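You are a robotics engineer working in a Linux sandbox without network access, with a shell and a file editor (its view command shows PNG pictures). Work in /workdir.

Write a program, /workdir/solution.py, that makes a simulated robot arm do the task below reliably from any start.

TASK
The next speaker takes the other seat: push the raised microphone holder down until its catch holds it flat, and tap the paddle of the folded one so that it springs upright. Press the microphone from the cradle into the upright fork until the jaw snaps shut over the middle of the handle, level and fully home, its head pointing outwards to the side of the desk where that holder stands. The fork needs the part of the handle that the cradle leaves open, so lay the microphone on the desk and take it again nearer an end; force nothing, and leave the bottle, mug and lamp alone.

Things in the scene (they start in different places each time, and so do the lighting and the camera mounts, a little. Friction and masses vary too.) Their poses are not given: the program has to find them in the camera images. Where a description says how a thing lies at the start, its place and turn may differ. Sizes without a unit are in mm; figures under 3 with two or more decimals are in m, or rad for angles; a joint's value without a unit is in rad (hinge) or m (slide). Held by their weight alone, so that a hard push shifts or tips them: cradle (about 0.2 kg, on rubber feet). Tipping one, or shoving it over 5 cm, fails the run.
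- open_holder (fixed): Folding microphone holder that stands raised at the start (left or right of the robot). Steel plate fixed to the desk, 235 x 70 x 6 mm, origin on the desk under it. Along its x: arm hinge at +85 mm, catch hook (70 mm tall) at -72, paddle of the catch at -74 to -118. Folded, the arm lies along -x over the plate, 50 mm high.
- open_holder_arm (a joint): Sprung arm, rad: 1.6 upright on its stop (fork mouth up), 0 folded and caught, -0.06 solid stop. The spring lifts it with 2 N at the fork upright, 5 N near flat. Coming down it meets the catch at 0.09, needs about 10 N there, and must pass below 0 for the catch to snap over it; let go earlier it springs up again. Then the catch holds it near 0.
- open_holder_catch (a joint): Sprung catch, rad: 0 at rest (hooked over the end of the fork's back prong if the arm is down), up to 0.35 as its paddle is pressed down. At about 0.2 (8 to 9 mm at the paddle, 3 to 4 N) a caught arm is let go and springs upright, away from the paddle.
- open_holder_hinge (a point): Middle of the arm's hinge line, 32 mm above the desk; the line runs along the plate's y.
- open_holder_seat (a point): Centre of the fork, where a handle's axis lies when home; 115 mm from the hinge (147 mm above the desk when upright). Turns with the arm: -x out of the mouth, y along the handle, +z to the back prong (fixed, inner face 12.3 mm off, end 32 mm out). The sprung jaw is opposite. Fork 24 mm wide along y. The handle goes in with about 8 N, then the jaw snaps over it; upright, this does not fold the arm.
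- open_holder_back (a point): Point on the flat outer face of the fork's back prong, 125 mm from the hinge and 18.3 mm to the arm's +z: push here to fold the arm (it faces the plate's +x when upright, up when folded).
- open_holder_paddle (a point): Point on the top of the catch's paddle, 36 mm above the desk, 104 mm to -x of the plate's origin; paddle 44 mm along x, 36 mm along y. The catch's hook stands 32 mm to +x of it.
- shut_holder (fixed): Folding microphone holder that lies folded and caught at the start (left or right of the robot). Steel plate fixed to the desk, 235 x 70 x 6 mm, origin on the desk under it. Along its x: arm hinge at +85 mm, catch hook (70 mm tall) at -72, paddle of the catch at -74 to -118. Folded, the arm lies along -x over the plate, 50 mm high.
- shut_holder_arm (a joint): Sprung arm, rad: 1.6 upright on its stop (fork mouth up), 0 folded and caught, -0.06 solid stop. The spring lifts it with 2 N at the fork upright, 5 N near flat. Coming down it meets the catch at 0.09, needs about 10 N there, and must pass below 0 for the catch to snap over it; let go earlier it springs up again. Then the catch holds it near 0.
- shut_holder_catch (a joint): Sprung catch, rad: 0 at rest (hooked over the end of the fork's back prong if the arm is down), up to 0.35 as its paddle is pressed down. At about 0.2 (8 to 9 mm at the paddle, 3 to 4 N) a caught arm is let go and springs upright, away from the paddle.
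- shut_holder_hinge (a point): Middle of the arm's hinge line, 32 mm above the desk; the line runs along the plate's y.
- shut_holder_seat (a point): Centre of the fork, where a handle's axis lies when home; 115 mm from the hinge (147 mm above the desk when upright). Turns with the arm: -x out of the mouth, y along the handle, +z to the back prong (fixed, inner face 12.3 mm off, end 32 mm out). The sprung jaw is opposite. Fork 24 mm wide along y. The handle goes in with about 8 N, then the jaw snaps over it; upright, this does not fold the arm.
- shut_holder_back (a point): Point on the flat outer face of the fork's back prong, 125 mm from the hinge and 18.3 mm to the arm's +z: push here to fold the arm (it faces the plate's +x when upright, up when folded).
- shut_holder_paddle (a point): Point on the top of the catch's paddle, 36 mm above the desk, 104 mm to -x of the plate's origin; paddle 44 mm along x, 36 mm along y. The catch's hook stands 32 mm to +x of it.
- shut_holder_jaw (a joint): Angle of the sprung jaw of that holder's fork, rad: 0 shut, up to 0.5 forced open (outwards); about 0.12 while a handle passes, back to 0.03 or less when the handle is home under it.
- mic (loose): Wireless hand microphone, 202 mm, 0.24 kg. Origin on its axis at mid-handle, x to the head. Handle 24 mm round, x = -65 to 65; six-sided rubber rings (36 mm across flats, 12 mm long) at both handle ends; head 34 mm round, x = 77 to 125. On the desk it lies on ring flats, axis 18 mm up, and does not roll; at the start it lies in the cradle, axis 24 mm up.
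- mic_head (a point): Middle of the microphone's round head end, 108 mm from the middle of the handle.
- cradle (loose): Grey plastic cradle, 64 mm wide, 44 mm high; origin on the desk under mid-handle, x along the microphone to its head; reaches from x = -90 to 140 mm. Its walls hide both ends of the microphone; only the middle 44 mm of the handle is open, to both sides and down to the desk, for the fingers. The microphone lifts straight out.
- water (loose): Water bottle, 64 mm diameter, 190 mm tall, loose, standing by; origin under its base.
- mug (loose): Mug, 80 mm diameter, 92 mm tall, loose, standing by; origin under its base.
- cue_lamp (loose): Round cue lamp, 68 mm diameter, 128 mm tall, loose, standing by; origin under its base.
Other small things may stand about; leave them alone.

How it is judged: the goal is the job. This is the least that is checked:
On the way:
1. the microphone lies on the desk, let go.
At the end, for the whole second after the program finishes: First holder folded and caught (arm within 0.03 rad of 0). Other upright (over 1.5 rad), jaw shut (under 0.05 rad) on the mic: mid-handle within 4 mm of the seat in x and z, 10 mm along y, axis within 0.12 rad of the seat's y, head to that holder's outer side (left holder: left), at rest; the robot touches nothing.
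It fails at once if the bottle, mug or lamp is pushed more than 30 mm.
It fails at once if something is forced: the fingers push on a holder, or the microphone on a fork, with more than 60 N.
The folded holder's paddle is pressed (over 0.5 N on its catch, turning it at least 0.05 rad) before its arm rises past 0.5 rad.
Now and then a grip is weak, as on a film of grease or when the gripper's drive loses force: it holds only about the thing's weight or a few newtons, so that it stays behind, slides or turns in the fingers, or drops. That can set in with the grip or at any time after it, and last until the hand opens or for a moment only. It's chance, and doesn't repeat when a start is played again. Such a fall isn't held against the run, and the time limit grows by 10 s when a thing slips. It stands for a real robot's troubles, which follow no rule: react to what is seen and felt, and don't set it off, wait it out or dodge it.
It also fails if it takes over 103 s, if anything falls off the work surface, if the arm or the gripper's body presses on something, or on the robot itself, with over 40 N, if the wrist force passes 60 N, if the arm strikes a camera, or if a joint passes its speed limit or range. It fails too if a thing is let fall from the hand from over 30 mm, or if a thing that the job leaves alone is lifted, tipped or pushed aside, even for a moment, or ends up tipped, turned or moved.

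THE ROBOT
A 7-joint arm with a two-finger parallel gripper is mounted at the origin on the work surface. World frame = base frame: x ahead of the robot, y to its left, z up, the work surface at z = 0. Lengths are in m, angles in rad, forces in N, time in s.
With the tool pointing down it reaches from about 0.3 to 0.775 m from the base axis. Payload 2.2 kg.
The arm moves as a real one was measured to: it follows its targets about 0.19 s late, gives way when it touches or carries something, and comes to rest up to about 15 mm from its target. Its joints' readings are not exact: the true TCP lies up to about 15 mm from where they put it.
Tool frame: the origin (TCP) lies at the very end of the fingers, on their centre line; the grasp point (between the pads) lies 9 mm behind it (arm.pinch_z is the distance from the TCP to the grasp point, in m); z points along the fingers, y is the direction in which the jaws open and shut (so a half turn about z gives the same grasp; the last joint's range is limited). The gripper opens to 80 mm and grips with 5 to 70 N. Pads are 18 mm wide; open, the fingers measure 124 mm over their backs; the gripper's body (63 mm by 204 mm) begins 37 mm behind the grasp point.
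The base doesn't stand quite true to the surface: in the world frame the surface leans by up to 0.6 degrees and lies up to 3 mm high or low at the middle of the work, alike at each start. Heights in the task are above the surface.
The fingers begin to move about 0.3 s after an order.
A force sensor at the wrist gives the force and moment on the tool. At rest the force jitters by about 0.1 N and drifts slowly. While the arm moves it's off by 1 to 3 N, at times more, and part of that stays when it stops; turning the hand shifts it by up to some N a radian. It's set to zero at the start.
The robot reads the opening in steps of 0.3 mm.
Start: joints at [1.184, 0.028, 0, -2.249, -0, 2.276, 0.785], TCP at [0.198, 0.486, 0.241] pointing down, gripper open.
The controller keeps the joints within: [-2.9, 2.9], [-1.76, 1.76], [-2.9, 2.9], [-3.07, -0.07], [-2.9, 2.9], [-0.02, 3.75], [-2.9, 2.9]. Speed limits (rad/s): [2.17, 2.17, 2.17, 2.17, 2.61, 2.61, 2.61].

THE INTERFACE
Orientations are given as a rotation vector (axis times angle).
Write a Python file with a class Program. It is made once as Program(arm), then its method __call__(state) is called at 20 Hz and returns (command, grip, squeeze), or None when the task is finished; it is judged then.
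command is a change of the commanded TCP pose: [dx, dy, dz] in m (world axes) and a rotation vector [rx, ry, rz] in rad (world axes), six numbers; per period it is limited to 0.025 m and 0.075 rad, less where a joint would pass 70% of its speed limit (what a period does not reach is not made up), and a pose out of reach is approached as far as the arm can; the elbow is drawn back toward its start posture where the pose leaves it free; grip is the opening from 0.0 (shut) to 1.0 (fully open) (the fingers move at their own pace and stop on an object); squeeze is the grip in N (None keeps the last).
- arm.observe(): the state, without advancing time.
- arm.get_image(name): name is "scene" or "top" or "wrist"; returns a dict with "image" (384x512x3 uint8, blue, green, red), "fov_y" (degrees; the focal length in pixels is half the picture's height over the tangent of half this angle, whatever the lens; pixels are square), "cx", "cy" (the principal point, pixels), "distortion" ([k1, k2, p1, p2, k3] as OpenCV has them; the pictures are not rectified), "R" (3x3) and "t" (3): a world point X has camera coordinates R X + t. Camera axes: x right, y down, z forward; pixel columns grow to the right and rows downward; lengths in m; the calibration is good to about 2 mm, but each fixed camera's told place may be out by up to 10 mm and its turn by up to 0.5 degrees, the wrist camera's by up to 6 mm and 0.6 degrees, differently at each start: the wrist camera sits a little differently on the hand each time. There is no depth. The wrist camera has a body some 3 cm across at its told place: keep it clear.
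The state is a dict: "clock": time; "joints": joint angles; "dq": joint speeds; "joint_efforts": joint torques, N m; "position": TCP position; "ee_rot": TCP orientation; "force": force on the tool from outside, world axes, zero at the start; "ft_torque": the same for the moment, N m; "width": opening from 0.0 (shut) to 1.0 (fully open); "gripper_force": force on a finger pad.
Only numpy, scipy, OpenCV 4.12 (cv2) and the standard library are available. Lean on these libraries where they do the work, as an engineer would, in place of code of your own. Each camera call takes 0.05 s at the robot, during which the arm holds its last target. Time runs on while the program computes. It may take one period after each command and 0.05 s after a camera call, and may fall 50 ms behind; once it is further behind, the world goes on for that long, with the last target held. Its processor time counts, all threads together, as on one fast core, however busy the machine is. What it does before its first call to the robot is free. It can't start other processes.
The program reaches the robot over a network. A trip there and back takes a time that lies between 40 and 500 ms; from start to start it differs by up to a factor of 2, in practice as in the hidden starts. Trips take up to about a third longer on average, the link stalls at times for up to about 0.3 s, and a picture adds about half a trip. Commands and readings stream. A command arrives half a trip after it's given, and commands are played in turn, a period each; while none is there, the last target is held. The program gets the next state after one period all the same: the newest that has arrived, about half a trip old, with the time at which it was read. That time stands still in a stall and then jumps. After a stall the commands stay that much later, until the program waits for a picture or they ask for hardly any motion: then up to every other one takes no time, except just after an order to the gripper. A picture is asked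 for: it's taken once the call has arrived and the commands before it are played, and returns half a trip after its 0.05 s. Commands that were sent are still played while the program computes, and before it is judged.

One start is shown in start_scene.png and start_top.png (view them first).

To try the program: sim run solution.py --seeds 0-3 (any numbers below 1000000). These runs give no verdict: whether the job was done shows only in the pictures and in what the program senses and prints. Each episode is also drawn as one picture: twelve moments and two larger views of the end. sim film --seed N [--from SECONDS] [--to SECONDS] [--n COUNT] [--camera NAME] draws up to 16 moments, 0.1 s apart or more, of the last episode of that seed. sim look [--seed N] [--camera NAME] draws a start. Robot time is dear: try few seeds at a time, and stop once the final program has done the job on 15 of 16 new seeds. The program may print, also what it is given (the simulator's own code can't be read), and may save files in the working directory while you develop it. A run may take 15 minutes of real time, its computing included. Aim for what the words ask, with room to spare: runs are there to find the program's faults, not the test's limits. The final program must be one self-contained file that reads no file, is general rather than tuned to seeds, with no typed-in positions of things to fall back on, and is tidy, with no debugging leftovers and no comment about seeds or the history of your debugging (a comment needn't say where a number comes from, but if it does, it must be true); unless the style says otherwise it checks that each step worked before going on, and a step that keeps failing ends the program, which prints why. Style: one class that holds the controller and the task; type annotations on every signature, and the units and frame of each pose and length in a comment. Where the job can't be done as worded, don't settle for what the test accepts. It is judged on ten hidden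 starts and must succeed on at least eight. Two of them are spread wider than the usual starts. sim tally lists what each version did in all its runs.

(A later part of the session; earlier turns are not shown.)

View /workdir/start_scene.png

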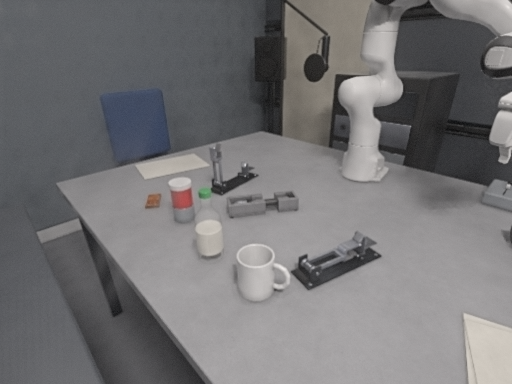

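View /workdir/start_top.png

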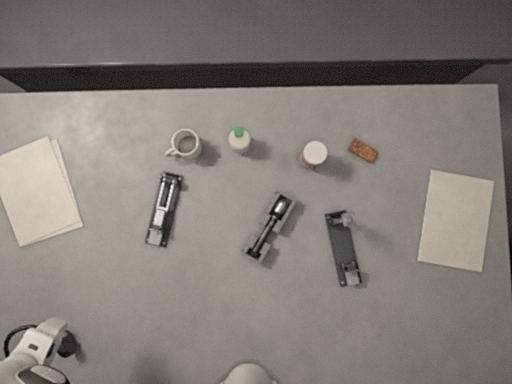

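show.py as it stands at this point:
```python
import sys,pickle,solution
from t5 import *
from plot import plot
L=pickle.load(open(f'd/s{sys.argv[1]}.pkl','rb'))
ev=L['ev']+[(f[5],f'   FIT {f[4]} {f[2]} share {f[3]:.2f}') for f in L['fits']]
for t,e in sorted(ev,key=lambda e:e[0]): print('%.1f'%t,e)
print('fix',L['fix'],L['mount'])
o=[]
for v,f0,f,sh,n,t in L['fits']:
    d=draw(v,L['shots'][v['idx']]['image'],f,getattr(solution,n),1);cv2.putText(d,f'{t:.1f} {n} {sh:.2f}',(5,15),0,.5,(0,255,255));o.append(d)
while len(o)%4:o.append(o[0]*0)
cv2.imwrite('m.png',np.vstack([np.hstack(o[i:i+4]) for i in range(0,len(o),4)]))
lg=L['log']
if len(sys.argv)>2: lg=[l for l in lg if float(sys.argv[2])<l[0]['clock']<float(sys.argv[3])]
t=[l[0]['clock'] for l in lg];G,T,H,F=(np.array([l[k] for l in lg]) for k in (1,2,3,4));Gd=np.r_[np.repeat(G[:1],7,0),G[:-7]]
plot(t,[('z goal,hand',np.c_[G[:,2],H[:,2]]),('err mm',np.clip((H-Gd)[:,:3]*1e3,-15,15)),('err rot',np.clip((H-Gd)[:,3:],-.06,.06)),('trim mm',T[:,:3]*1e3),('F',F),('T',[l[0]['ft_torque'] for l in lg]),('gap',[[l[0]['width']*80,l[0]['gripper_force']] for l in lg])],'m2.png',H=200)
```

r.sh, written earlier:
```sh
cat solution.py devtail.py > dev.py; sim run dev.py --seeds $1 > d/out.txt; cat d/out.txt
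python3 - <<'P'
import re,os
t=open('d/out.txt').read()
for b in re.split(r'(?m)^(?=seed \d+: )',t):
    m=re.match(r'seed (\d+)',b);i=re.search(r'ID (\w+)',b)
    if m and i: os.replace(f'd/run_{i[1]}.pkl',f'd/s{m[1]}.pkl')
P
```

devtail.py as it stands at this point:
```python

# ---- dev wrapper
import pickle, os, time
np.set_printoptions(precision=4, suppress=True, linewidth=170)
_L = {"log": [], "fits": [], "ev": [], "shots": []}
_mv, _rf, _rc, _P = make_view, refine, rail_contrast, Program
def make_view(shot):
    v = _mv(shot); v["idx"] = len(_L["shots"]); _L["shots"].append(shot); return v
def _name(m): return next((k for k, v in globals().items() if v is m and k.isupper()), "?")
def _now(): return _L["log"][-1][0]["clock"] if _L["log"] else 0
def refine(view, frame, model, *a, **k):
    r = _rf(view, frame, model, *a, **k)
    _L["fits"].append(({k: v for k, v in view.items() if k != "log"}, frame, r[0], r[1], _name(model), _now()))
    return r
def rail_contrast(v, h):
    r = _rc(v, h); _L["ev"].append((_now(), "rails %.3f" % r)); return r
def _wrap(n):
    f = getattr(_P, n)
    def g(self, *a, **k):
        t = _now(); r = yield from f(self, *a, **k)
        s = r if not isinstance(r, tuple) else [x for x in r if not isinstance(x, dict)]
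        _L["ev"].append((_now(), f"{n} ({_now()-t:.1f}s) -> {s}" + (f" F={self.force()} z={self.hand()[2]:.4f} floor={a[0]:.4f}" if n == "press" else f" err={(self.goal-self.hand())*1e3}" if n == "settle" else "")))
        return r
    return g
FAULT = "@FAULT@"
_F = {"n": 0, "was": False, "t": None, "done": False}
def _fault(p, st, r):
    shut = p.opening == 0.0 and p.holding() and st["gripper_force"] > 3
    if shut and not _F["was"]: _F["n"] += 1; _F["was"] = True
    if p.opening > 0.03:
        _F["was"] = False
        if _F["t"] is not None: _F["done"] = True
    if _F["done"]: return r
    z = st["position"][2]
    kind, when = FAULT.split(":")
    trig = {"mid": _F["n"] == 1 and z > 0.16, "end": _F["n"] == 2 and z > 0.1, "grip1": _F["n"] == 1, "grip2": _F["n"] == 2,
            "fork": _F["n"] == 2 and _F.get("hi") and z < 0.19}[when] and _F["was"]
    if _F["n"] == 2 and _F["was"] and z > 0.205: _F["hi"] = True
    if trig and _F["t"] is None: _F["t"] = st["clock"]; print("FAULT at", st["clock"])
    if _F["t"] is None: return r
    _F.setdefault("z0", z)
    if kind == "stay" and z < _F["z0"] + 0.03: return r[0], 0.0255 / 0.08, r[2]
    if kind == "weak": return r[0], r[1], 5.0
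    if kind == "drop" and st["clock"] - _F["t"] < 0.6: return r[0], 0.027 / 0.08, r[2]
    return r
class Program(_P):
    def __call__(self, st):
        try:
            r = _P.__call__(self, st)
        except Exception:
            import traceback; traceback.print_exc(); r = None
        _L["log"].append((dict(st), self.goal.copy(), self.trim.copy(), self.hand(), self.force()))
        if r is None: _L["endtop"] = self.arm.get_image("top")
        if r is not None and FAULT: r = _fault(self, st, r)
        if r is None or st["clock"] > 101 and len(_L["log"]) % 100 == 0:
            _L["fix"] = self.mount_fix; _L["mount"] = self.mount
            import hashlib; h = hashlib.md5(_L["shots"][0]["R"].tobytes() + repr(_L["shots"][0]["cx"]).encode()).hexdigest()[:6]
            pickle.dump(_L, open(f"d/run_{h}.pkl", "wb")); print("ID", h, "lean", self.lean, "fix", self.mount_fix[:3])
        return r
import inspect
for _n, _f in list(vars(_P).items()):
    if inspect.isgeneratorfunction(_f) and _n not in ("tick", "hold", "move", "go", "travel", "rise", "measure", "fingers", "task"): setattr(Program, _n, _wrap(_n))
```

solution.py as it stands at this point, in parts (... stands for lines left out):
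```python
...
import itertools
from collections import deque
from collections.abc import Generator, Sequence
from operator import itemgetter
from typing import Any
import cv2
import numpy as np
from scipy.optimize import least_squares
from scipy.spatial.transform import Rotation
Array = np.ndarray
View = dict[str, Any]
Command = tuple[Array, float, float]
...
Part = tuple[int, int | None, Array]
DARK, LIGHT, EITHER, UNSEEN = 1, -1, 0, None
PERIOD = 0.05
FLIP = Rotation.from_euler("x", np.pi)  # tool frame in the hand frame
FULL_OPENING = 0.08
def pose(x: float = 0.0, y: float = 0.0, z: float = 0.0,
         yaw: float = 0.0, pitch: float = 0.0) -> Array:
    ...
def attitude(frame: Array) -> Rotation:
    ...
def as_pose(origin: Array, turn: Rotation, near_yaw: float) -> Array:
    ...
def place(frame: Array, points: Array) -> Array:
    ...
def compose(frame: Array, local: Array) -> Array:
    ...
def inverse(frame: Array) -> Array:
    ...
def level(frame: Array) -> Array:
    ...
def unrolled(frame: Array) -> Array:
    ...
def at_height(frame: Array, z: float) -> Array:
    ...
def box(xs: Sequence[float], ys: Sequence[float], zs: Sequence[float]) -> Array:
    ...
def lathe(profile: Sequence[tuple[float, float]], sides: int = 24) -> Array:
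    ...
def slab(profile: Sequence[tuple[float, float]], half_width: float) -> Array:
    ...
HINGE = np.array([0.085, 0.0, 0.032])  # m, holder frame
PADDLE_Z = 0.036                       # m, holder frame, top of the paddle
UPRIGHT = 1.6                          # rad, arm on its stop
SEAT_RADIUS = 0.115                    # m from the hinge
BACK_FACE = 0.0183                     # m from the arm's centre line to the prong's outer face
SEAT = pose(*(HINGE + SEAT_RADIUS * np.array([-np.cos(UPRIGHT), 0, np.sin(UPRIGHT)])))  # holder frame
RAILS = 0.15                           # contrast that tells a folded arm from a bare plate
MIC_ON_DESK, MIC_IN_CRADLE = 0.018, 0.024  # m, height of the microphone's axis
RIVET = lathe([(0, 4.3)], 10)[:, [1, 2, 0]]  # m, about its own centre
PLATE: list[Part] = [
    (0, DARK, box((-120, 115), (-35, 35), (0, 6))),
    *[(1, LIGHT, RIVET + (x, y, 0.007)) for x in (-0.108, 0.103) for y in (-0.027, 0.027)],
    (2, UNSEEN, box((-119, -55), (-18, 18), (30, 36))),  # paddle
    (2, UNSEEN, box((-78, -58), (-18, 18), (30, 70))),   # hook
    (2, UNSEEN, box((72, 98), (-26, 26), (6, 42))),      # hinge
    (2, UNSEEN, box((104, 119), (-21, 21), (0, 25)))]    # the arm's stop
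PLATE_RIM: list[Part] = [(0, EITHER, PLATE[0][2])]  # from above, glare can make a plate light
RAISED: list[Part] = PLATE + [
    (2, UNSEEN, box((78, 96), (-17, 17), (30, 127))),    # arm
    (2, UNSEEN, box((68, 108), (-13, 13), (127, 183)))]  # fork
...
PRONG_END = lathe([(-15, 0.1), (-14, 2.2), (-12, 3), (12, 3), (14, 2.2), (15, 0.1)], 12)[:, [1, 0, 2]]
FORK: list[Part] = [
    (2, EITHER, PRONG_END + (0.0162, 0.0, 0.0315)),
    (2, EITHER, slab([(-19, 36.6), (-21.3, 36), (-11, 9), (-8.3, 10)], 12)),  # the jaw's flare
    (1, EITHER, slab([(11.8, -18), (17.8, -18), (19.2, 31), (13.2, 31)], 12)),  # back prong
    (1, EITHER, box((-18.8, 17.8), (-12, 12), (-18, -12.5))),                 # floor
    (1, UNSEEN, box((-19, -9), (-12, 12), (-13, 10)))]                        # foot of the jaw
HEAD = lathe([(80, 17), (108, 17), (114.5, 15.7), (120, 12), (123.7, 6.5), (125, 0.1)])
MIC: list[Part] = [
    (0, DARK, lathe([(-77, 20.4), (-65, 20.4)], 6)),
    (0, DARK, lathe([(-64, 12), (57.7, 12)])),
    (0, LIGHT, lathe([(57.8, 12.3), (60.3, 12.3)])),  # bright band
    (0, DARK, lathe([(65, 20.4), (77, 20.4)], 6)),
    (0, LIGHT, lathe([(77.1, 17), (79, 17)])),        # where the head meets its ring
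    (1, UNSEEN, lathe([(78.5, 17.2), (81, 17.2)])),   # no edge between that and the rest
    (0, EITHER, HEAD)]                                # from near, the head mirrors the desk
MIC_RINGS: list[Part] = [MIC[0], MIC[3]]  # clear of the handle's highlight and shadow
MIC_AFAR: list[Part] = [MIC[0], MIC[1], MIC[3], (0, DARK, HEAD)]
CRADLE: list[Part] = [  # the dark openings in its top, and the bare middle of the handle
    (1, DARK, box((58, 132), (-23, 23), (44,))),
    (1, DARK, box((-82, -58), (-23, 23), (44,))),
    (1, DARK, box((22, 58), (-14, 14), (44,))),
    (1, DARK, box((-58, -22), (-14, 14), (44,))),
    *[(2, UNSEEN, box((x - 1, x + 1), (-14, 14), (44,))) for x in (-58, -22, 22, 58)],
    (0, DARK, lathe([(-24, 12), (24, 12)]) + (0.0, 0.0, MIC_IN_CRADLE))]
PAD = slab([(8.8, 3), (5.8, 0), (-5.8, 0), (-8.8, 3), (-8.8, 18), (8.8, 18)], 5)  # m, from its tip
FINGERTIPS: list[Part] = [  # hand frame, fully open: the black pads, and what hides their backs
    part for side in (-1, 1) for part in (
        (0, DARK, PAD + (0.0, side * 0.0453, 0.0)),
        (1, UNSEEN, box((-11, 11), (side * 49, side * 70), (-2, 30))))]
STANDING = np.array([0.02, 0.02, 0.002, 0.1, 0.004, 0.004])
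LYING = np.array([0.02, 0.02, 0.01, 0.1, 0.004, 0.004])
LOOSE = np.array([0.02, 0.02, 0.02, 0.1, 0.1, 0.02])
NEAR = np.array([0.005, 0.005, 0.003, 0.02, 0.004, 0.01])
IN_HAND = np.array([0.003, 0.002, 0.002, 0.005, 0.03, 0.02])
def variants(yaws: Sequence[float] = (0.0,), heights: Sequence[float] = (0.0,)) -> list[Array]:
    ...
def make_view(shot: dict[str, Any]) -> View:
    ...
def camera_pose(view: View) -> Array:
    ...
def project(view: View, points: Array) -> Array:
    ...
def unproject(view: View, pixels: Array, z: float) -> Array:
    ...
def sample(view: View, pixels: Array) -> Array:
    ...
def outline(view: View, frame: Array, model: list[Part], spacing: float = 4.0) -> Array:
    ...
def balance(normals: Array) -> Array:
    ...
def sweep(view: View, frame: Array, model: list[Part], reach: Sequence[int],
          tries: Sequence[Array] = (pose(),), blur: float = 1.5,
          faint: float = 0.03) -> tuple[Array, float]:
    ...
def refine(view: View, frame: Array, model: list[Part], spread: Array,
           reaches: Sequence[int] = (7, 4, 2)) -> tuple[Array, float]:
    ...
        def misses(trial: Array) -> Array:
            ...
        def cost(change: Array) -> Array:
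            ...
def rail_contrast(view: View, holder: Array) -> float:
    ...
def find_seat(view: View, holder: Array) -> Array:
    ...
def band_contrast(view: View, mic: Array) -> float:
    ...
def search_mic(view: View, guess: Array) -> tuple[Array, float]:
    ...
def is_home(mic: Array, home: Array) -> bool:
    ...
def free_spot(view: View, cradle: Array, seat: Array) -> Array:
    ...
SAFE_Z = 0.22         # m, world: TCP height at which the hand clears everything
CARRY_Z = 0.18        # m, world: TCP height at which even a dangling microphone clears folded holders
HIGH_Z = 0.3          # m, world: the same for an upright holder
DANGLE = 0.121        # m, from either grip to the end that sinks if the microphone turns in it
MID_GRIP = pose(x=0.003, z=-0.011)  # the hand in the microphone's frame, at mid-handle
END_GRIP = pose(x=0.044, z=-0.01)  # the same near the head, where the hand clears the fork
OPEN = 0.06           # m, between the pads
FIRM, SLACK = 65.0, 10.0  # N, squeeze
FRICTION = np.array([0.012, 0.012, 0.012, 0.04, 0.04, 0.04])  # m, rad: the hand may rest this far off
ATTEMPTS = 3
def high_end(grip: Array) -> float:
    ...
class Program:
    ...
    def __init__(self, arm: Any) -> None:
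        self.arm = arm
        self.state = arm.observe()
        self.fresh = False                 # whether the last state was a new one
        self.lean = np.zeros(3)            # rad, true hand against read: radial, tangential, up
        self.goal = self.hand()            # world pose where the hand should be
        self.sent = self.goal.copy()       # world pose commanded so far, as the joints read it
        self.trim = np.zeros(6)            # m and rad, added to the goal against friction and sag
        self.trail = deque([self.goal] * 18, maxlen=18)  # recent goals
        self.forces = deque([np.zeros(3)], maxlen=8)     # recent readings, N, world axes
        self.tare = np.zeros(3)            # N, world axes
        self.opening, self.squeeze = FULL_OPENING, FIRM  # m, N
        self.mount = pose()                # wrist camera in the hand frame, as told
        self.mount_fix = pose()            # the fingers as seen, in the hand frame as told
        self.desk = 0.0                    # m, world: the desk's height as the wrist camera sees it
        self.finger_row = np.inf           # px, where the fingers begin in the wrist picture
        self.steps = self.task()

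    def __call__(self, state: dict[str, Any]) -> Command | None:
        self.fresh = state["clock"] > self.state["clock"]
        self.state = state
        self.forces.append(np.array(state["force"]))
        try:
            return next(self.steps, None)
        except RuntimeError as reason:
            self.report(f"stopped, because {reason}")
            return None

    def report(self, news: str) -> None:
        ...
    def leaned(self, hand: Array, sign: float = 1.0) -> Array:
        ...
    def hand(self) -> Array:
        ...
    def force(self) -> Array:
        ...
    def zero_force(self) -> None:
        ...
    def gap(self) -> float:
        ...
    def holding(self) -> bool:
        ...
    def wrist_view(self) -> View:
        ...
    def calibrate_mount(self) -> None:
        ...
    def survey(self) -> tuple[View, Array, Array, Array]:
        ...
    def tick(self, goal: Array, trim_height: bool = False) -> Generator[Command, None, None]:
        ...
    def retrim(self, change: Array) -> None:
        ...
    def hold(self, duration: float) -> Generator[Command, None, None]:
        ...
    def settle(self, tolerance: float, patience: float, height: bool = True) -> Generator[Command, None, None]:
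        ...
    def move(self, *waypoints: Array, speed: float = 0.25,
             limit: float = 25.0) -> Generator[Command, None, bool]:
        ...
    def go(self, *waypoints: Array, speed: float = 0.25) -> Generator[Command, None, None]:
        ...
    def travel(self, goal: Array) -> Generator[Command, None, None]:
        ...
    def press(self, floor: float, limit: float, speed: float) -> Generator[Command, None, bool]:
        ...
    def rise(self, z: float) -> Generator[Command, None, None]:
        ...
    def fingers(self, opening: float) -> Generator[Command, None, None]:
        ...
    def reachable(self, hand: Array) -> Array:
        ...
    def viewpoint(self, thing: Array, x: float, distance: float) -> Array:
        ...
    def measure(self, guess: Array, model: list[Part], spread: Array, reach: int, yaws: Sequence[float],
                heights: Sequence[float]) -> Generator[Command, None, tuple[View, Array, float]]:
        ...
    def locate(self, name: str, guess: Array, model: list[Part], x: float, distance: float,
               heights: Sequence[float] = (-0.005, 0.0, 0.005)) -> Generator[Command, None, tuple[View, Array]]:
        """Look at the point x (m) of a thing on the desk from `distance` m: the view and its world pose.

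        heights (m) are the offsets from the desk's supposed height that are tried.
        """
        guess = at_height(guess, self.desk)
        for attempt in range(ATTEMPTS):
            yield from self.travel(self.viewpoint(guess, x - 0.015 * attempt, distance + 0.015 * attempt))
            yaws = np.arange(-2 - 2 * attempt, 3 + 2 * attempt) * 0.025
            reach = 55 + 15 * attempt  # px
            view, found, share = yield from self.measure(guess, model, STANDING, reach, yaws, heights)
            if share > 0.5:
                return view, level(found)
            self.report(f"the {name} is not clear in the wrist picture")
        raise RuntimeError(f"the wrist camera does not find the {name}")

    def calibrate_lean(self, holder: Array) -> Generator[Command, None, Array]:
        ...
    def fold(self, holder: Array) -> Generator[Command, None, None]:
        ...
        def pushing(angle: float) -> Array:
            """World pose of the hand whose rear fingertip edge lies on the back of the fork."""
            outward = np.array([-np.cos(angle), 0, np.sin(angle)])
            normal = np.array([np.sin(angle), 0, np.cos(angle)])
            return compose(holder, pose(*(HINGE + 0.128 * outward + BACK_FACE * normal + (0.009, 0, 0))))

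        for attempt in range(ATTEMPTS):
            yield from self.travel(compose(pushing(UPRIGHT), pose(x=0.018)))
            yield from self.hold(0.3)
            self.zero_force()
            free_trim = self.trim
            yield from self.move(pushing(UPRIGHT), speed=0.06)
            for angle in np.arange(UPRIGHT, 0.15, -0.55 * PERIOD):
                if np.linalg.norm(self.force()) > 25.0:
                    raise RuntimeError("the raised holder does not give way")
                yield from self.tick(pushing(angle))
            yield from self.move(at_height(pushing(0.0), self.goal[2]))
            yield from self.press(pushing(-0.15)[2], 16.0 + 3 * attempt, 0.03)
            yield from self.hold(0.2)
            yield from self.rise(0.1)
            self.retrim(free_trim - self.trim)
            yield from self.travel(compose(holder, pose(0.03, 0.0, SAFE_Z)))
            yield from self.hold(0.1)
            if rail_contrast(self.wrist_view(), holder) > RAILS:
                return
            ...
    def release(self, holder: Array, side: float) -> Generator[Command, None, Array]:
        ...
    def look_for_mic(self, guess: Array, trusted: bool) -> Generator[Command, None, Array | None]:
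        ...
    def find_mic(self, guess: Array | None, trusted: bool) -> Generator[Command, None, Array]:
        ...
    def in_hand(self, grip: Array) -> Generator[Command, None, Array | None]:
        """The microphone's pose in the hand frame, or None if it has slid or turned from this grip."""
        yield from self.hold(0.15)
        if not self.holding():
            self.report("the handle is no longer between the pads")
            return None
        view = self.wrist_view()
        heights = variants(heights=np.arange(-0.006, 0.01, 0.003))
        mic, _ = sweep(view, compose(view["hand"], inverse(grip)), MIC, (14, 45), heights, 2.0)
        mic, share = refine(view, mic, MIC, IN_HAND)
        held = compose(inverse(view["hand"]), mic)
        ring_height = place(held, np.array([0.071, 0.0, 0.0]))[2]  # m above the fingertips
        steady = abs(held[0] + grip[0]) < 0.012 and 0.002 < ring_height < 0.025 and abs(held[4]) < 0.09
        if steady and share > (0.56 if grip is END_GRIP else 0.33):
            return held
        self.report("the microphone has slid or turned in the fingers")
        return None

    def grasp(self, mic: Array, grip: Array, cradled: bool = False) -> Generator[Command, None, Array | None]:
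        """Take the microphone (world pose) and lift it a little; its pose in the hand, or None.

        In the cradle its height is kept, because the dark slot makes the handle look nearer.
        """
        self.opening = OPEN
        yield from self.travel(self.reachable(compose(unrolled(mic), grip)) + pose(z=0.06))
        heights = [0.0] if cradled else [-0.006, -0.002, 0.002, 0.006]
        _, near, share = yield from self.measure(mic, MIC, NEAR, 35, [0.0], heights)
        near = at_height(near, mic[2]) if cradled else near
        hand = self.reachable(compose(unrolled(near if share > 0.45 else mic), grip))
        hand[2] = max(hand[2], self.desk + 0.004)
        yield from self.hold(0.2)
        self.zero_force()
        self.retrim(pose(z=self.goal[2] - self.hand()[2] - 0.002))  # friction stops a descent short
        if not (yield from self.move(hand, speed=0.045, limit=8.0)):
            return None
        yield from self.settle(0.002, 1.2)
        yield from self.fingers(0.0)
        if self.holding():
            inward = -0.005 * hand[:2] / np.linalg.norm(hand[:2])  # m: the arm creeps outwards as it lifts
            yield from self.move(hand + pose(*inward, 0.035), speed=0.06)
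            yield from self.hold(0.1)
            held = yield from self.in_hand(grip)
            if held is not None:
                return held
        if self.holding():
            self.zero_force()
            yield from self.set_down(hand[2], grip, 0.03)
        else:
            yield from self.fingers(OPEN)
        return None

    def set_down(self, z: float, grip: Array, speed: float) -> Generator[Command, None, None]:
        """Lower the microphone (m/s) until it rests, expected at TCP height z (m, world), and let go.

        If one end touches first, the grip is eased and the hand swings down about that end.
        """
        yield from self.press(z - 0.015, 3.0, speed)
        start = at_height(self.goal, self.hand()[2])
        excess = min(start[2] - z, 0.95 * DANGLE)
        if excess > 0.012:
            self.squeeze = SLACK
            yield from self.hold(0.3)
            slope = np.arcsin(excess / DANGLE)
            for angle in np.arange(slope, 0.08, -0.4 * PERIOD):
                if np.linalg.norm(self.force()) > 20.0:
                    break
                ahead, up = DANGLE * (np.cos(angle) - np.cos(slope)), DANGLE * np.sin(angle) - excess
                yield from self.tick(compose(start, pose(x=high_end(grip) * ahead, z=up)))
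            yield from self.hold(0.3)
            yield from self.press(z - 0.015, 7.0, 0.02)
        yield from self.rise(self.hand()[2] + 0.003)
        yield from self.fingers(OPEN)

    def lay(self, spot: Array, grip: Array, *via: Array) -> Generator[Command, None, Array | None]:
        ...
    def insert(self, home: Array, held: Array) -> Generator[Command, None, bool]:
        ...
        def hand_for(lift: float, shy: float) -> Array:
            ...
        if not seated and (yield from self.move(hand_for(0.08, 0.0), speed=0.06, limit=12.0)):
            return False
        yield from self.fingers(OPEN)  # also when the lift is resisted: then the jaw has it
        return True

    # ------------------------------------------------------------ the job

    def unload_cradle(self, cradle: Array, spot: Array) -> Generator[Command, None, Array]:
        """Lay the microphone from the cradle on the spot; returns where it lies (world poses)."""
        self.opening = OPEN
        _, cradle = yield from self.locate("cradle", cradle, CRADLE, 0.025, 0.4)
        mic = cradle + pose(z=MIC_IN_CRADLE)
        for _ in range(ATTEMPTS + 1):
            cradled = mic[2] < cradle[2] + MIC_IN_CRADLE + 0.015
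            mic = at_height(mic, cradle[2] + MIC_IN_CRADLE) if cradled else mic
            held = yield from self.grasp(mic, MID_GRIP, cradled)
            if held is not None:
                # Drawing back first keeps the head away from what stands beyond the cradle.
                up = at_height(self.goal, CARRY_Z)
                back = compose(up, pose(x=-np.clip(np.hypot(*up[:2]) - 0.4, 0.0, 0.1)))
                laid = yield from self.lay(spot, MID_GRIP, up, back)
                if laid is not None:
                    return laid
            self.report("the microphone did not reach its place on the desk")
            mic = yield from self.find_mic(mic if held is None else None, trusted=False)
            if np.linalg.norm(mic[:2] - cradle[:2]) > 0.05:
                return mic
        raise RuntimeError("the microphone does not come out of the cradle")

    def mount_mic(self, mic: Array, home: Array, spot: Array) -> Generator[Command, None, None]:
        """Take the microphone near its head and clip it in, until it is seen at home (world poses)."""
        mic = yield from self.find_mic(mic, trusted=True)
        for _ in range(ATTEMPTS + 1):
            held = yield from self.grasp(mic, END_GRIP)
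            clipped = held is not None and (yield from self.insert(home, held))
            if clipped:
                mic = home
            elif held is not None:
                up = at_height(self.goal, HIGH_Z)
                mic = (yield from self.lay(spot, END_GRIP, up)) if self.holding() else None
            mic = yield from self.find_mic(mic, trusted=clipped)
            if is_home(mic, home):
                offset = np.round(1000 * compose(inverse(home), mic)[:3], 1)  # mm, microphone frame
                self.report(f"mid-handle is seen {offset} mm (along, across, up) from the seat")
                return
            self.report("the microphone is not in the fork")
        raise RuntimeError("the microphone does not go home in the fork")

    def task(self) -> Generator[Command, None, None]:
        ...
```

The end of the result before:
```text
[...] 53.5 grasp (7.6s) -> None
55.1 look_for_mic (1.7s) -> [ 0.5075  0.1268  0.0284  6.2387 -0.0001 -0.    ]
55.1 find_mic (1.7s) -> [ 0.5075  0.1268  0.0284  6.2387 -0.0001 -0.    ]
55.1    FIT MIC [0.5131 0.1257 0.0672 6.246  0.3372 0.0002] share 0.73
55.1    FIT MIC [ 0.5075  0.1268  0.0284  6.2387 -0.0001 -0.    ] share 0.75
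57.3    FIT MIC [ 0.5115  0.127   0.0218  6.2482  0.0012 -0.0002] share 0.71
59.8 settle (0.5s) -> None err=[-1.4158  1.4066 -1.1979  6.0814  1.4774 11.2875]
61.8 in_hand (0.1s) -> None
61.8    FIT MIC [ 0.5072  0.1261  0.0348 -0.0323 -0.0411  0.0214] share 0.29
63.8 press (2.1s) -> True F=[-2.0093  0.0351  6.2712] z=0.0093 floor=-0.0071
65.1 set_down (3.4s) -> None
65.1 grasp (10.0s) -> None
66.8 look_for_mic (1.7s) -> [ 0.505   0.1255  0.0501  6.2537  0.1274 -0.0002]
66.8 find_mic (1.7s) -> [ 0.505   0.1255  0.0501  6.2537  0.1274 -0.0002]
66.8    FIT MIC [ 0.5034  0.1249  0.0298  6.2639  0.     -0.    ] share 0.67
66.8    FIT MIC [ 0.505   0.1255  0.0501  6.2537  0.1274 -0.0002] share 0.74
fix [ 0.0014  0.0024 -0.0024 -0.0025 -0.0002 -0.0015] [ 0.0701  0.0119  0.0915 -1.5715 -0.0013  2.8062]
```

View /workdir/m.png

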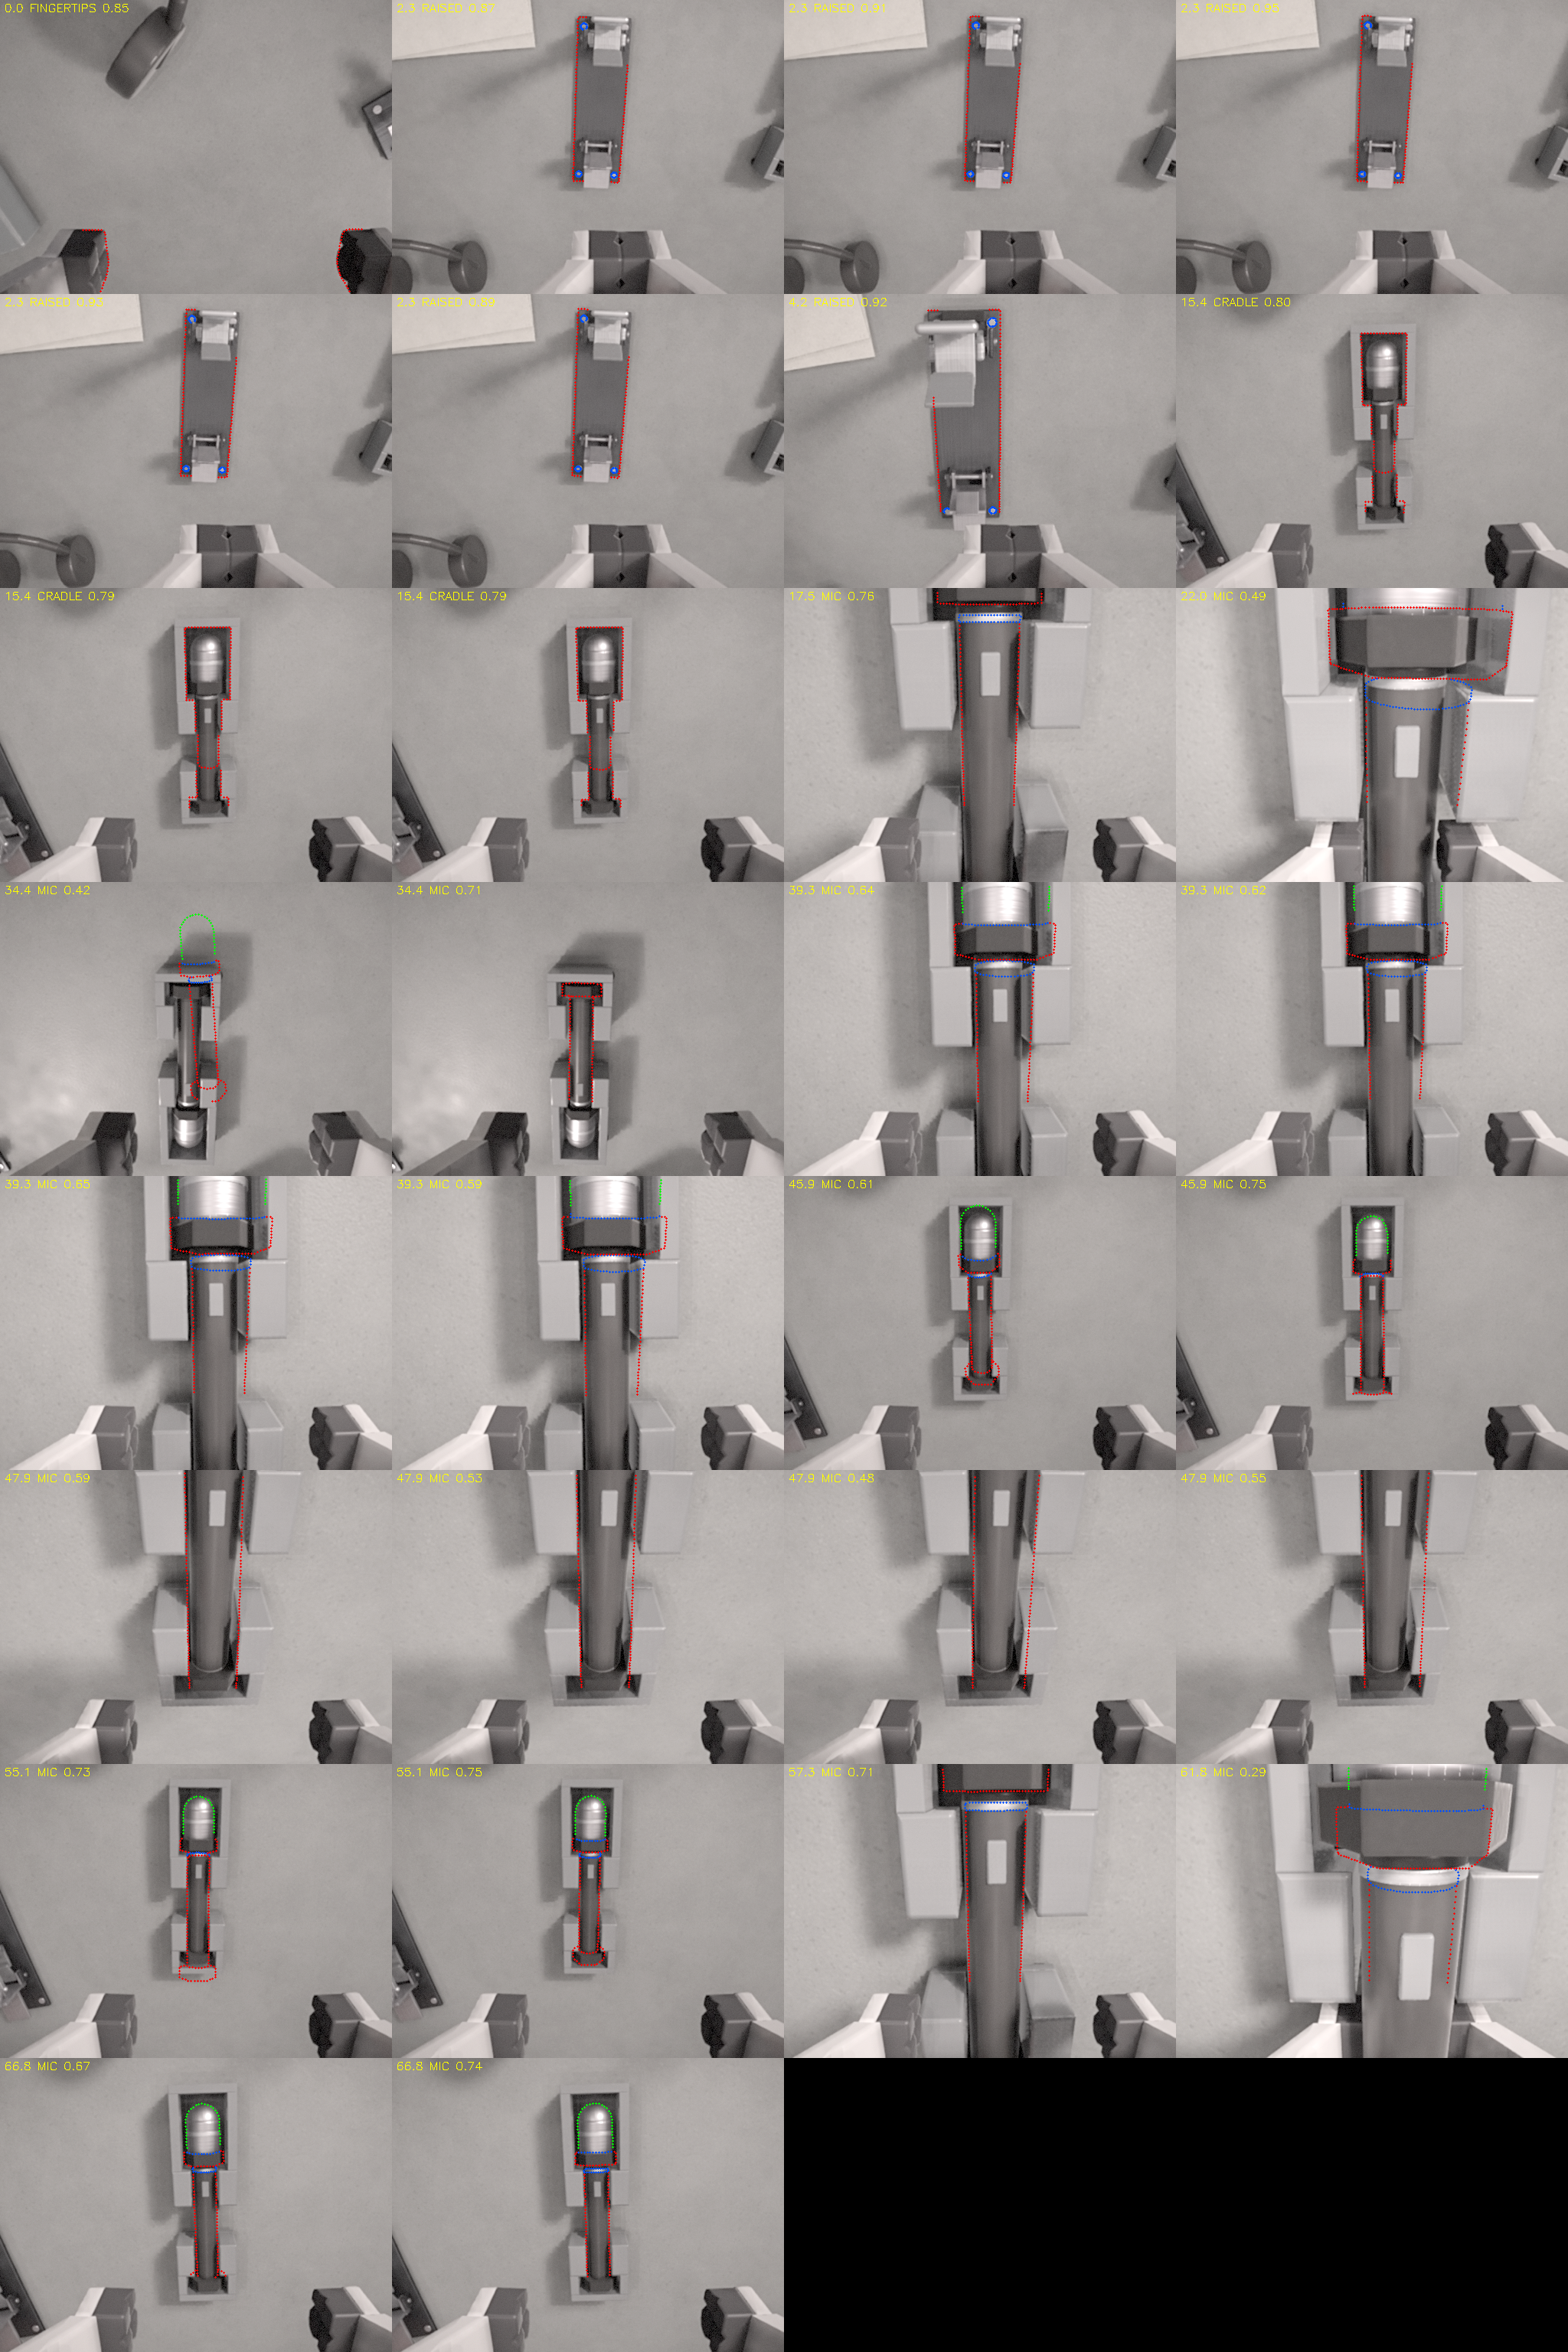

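```bash
cd /workdir && python3 - <<'P'
s=open('solution.py').read()
def rep(a,b):
    global s
    assert s.count(a)==1,(a,s.count(a))
    s=s.replace(a,b)
a=s.index("    def unload_cradle("); b=s.index("    def mount_mic(")
s=s[:a]+'''    def unload_cradle(self, cradle: Array, spot: Array) -> Generator[Command, None, Array]:
        """Lay the microphone from the cradle on the spot; returns where it lies (world poses)."""
        mic = cradle
        for _ in range(ATTEMPTS + 1):
            cradled = np.linalg.norm(mic[:2] - cradle[:2]) < 0.04
            if cradled:
                self.opening = OPEN
                _, cradle = yield from self.locate("cradle", cradle, CRADLE, 0.025, 0.4)
                mic = cradle + pose(z=MIC_IN_CRADLE)
            elif mic[2] < self.desk + MIC_ON_DESK + 0.008 and abs(mic[4]) < 0.04:
                return mic  # it fell, and lies flat on the desk
            held = yield from self.grasp(mic, MID_GRIP, cradled)
            if held is not None:
                # Drawing back first keeps the head away from what stands beyond the cradle.
                up = at_height(self.goal, CARRY_Z)
                back = compose(up, pose(x=-np.clip(np.hypot(*up[:2]) - 0.4, 0.0, 0.1) * cradled))
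                laid = yield from self.lay(spot, MID_GRIP, up, back)
                if laid is not None:
                    return laid
            self.report("the microphone did not reach its place on the desk")
            left_behind = held is not None and np.linalg.norm(self.last_held[:2] - cradle[:2]) < 0.03
            mic = cradle if left_behind else (yield from self.find_mic(None, trusted=False))
        raise RuntimeError("the microphone does not come out of the cradle")

'''+s[b:]
rep('''        self.forces.append(np.array(state["force"]))
''','''        self.forces.append(np.array(state["force"]))
        if self.holding() and state["gripper_force"] > 0.2:
            self.last_held = np.array(state["position"])
''')
rep('''        self.mount = pose() ''','''        self.last_held = self.goal[:3]     # m, world: where the TCP last had the handle
        self.mount = pose() ''')
a=s.index("    def grasp("); b=s.index("    def set_down(")
print(s[a:b])
rep('''        In the cradle its height is kept, because the dark slot makes the handle look nearer.
''','''        The cradle's dark slot looks like a nearer handle, so there the microphone's given height
        is kept, and the grip is judged by the fingers' gap alone.
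''')
rep('''            yield from self.hold(0.1)
            held = yield from self.in_hand(grip)
''','''            yield from self.hold(0.1)
            held = inverse(grip) if cradled else (yield from self.in_hand(grip))
''')
rep("(-0.005, 0.0, 0.005)) ->","(-0.004, 0.0, 0.004)) ->")
rep("else 0.33):","else 0.4):")
open('solution.py','w').write(s)
t=open('devtail.py').read()
a=t.index('_F = {');b=t.index('class Program(_P)')
t=t[:a]+'''_F = {"n": 0, "was": False, "t": None}
def _fault(p, st, r):
    shut = p.opening == 0.0 and p.holding() and st["gripper_force"] > 3
    if shut and not _F["was"]: _F.update(n=_F["n"] + 1, was=True, t=None, hi=False)
    if p.opening > 0.03: _F["was"] = False
    z = st["position"][2]
    for f in FAULT.split(","):
        kind, n, when = f.split(":")
        if int(n) != _F["n"] or not _F["was"]: continue
        if z > 0.25: _F["hi"] = True
        if _F["t"] is None and {"grip": True, "up": z > 0.1, "top": z > 0.27, "fork": _F["hi"] and z < 0.19}[when]:
            _F.update(t=st["clock"], z0=z); print("FAULT", f, "at", st["clock"])
        if _F["t"] is None: continue
        if kind == "weak": return r[0], r[1], 5.0
        if kind == "stay" and z < _F["z0"] + 0.012: return r[0], 0.0255 / 0.08, r[2]
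        if kind == "drop" and st["clock"] - _F["t"] < 0.8: return r[0], 0.045 / 0.08, r[2]
    return r
'''+t[b:]
open('devtail.py','w').write(t)
P
bash r.sh 28 stay:1:grip,weak:3:grip; python3 show.py 28 | grep -v "FIT \(RAISED\|PLATE\)"
```

```text
    def grasp(self, mic: Array, grip: Array, cradled: bool = False) -> Generator[Command, None, Array | None]:
        """Take the microphone (world pose) and lift it a little; its pose in the hand, or None.

        In the cradle its height is kept, because the dark slot makes the handle look nearer.
        """
        self.opening = OPEN
        yield from self.travel(self.reachable(compose(unrolled(mic), grip)) + pose(z=0.06))
        heights = [0.0] if cradled else [-0.006, -0.002, 0.002, 0.006]
        _, near, share = yield from self.measure(mic, MIC, NEAR, 35, [0.0], heights)
        near = at_height(near, mic[2]) if cradled else near
        hand = self.reachable(compose(unrolled(near if share > 0.45 else mic), grip))
        hand[2] = max(hand[2], self.desk + 0.004)
        yield from self.hold(0.2)
        self.zero_force()
        self.retrim(pose(z=self.goal[2] - self.hand()[2] - 0.002))  # friction stops a descent short
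        if not (yield from self.move(hand, speed=0.045, limit=8.0)):
            return None
        yield from self.settle(0.002, 1.2)
        yield from self.fingers(0.0)
        if self.holding():
            inward = -0.005 * hand[:2] / np.linalg.norm(hand[:2])  # m: the arm creeps outwards as it lifts
            yield from self.move(hand + pose(*inward, 0.035), speed=0.06)
            yield from self.hold(0.1)
            held = yield from self.in_hand(grip)
            if held is not None:
                return held
        if self.holding():
            self.zero_force()
            yield from self.set_down(hand[2], grip, 0.03)
        else:
            yield from self.fingers(OPEN)
        return None


seed 28: ran (88.45 s, 1.77 s of it while the program computed)
  peaks (forces smoothed over 0.04 s; joint_speed as a share of its limit): {'wrist_N': 25.6, 'joint_speed': 0.57}
  printed:
    FAULT stay:1:grip at 21.8583
    25.7 s: the handle is no longer between the pads
    25.7 s: the microphone did not reach its place on the desk
    FAULT weak:3:grip at 61.1583
    62.1 s: the microphone has slid or turned in the fingers
    67.0 s: the microphone is not in the fork
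    86.3 s: mid-handle is seen [ 0.5 -2.7  1.9] mm (along, across, up) from the seat
    86.3 s: done
    ID e2175c lean [0.0453 0.0193 0.    ] fix [ 0.0014  0.0024 -0.0024]
seed 28 drawn, picture: /workdir/pics/film_24_28.png
1 run
0.0 rails 0.358
0.0 rails 0.017
0.0    FIT FINGERTIPS [ 0.1971  0.4885  0.2396  1.1802 -0.0019 -0.0016] share 0.85
2.3 locate (2.3s) -> [array([0.4764, 0.3995, 0.0003, 0.1895, 0.    , 0.    ])]
4.2 locate (1.9s) -> [array([ 0.4714,  0.4023, -0.0004,  0.1942,  0.    ,  0.    ])]
4.2 calibrate_lean (4.2s) -> [0.4606 0.4084 0.0017 0.1948 0.     0.    ]
11.4 press (2.2s) -> True F=[-0.6359 -7.4598 16.9784] z=0.0470 floor=0.0327
13.6 rails 0.382
13.6 fold (9.4s) -> None
15.4 locate (1.9s) -> [array([ 0.5091,  0.1252, -0.0043, -0.0414,  0.    ,  0.    ])]
15.4    FIT CRADLE [ 0.5091  0.1252 -0.0043 -0.0414  0.0002 -0.    ] share 0.81
15.4    FIT CRADLE [ 0.5091  0.1253 -0.0004 -0.0394  0.0005 -0.0002] share 0.76
15.4    FIT CRADLE [ 0.5091  0.1254  0.003  -0.0382  0.0007 -0.0001] share 0.75
17.5    FIT MIC [ 0.5121  0.127   0.0221 -0.0318 -0.0009  0.0005] share 0.77
20.8 settle (1.2s) -> None err=[-2.5537 -0.8957 -0.3939  0.7906 -0.6898 -2.9992]
22.6 grasp (7.2s) -> [-0.003 -0.     0.011  0.     0.    -0.   ]
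25.7 in_hand (0.2s) -> None
25.7 lay (3.1s) -> None
28.2 locate (2.6s) -> [array([ 0.5093,  0.1258, -0.0003, -0.0425,  0.    ,  0.    ])]
28.2    FIT CRADLE [ 0.5093  0.1258 -0.005  -0.0455  0.0002  0.0001] share 0.69
28.2    FIT CRADLE [ 0.5093  0.1258 -0.0003 -0.0425  0.0003 -0.0002] share 0.70
28.2    FIT CRADLE [ 0.5093  0.1259  0.0029 -0.0428  0.0006 -0.0001] share 0.69
30.4    FIT MIC [ 0.5118  0.1268  0.0223 -0.033  -0.0014 -0.0001] share 0.68
32.8 settle (0.5s) -> None err=[-0.7997  0.2042 -1.1141 -0.592   1.5544  5.5665]
34.6 grasp (6.4s) -> [-0.003 -0.     0.011  0.     0.    -0.   ]
37.7 in_hand (0.1s) -> [-0.0052  0.0003  0.0135  0.0054  0.0058 -0.0087]
37.7    FIT MIC [ 0.303  -0.317   0.1883 -1.2694  0.0116 -0.0141] share 0.51
41.1 press (1.7s) -> True F=[-2.5052  1.8782  5.8545] z=0.0058 floor=-0.0077
42.3 set_down (2.9s) -> None
42.3 lay (7.7s) -> [ 0.3162 -0.3254  0.0183 -1.2895  0.      0.    ]
42.3 unload_cradle (28.8s) -> [ 0.3162 -0.3254  0.0183 -1.2895  0.      0.    ]
45.0 locate (2.7s) -> [array([ 0.6011, -0.2119,  0.002 ,  0.2704,  0.    ,  0.    ])]
47.9 settle (0.9s) -> None err=[ 2.3205  0.6155  0.9745 14.9083 -3.343  -8.1586]
49.5 press (1.6s) -> False F=[-1.5107 -0.1765  1.6043] z=0.0359 floor=0.0360
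53.4 rails 0.011
53.4 release (11.0s) -> [ 0.6859 -0.1892  0.1517 -1.2981  0.      0.    ]
53.4    FIT FORK [ 0.6859 -0.1892  0.1517  0.2727  0.0001 -0.0001] share 0.52
55.7 look_for_mic (2.3s) -> [ 0.3111 -0.3211  0.0213 -1.2823  0.0002  0.0001]
55.7 find_mic (2.3s) -> [ 0.3111 -0.3211  0.0213 -1.2823  0.0002  0.0001]
55.7    FIT MIC [ 0.3111 -0.3211  0.0213 -1.2823  0.0002  0.0001] share 0.74
57.5    FIT MIC [ 0.3122 -0.3225  0.0195 -1.2714 -0.0011  0.0006] share 0.62
57.5    FIT MIC [ 0.3123 -0.3226  0.02   -1.2714 -0.0004  0.0004] share 0.63
57.5    FIT MIC [ 0.3132 -0.3226  0.0206 -1.2801  0.0007 -0.0009] share 0.63
57.5    FIT MIC [ 0.3129 -0.3228  0.0212 -1.2759  0.0011 -0.0004] share 0.63
60.2 settle (0.5s) -> None err=[-0.7265  1.1949 -1.2134  0.5276 -3.1304  0.767 ]
62.0 in_hand (0.1s) -> None
62.0    FIT MIC [ 0.3122 -0.3177  0.0451 -1.274  -0.0248  0.015 ] share 0.40
64.1 press (2.0s) -> True F=[-0.2315  0.5993  5.2931] z=0.0122 floor=-0.0044
65.3 set_down (3.3s) -> None
65.3 grasp (9.6s) -> None
66.9 look_for_mic (1.6s) -> [ 0.3057 -0.3136  0.0373 -1.283   0.1386 -0.    ]
66.9 find_mic (1.6s) -> [ 0.3057 -0.3136  0.0373 -1.283   0.1386 -0.    ]
66.9    FIT MIC [ 0.3072 -0.3121  0.0194 -1.3045  0.      0.0001] share 0.73
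66.9    FIT MIC [ 0.3057 -0.3136  0.0373 -1.283   0.1386 -0.    ] share 0.74
68.9    FIT MIC [ 0.3051 -0.3161  0.0308 -1.2765  0.1373  0.0016] share 0.62
68.9    FIT MIC [ 0.3052 -0.3168  0.0324 -1.2734  0.1376  0.001 ] share 0.59
68.9    FIT MIC [ 0.3053 -0.3173  0.0336 -1.274   0.1381  0.0006] share 0.55
68.9    FIT MIC [ 0.3053 -0.3177  0.0345 -1.2729  0.1388  0.0006] share 0.53
71.6 settle (0.5s) -> None err=[-0.9107  0.4747 -1.682   0.5591 -3.359  -1.9584]
73.6 in_hand (0.1s) -> [-0.0444 -0.0001  0.0071 -0.0025 -0.0366  0.0027]
73.6 grasp (6.6s) -> [-0.0444 -0.0001  0.0071 -0.0025 -0.0366  0.0027]
73.6    FIT MIC [ 0.3071 -0.3178  0.0509 -1.2792  0.0803  0.0206] share 0.65
76.3 in_hand (0.1s) -> [-0.0455 -0.0001  0.0064  0.0044 -0.0238 -0.0069]
76.3    FIT MIC [ 0.6742 -0.181   0.2988 -1.271   0.025   0.005 ] share 0.57
78.9 settle (1.1s) -> None err=[ 0.0659  1.3596  4.1156 -5.7652  7.1516  9.468 ]
82.4 press (2.6s) -> True F=[-1.5449  0.3321 14.1889] z=0.1540 floor=0.1372
83.3 in_hand (0.2s) -> [-0.0441  0.      0.0055  0.0028 -0.     -0.0036]
83.3    FIT MIC [ 0.6868 -0.191   0.1599 -1.2955  0.0181  0.0025] share 0.77
84.8 insert (11.2s) -> True
86.3 look_for_mic (1.5s) -> [ 0.6834 -0.1903  0.1536 -1.3062  0.001   0.    ]
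86.3 find_mic (1.5s) -> [ 0.6834 -0.1903  0.1536 -1.3062  0.001   0.    ]
86.3 mount_mic (32.9s) -> None
86.3    FIT MIC [ 0.6834 -0.1903  0.1536 -1.3062  0.001   0.    ] share 0.72
fix [ 0.0014  0.0024 -0.0024 -0.0025 -0.0002 -0.0015] [ 0.0701  0.0119  0.0915 -1.5715 -0.0013  2.8062]
```

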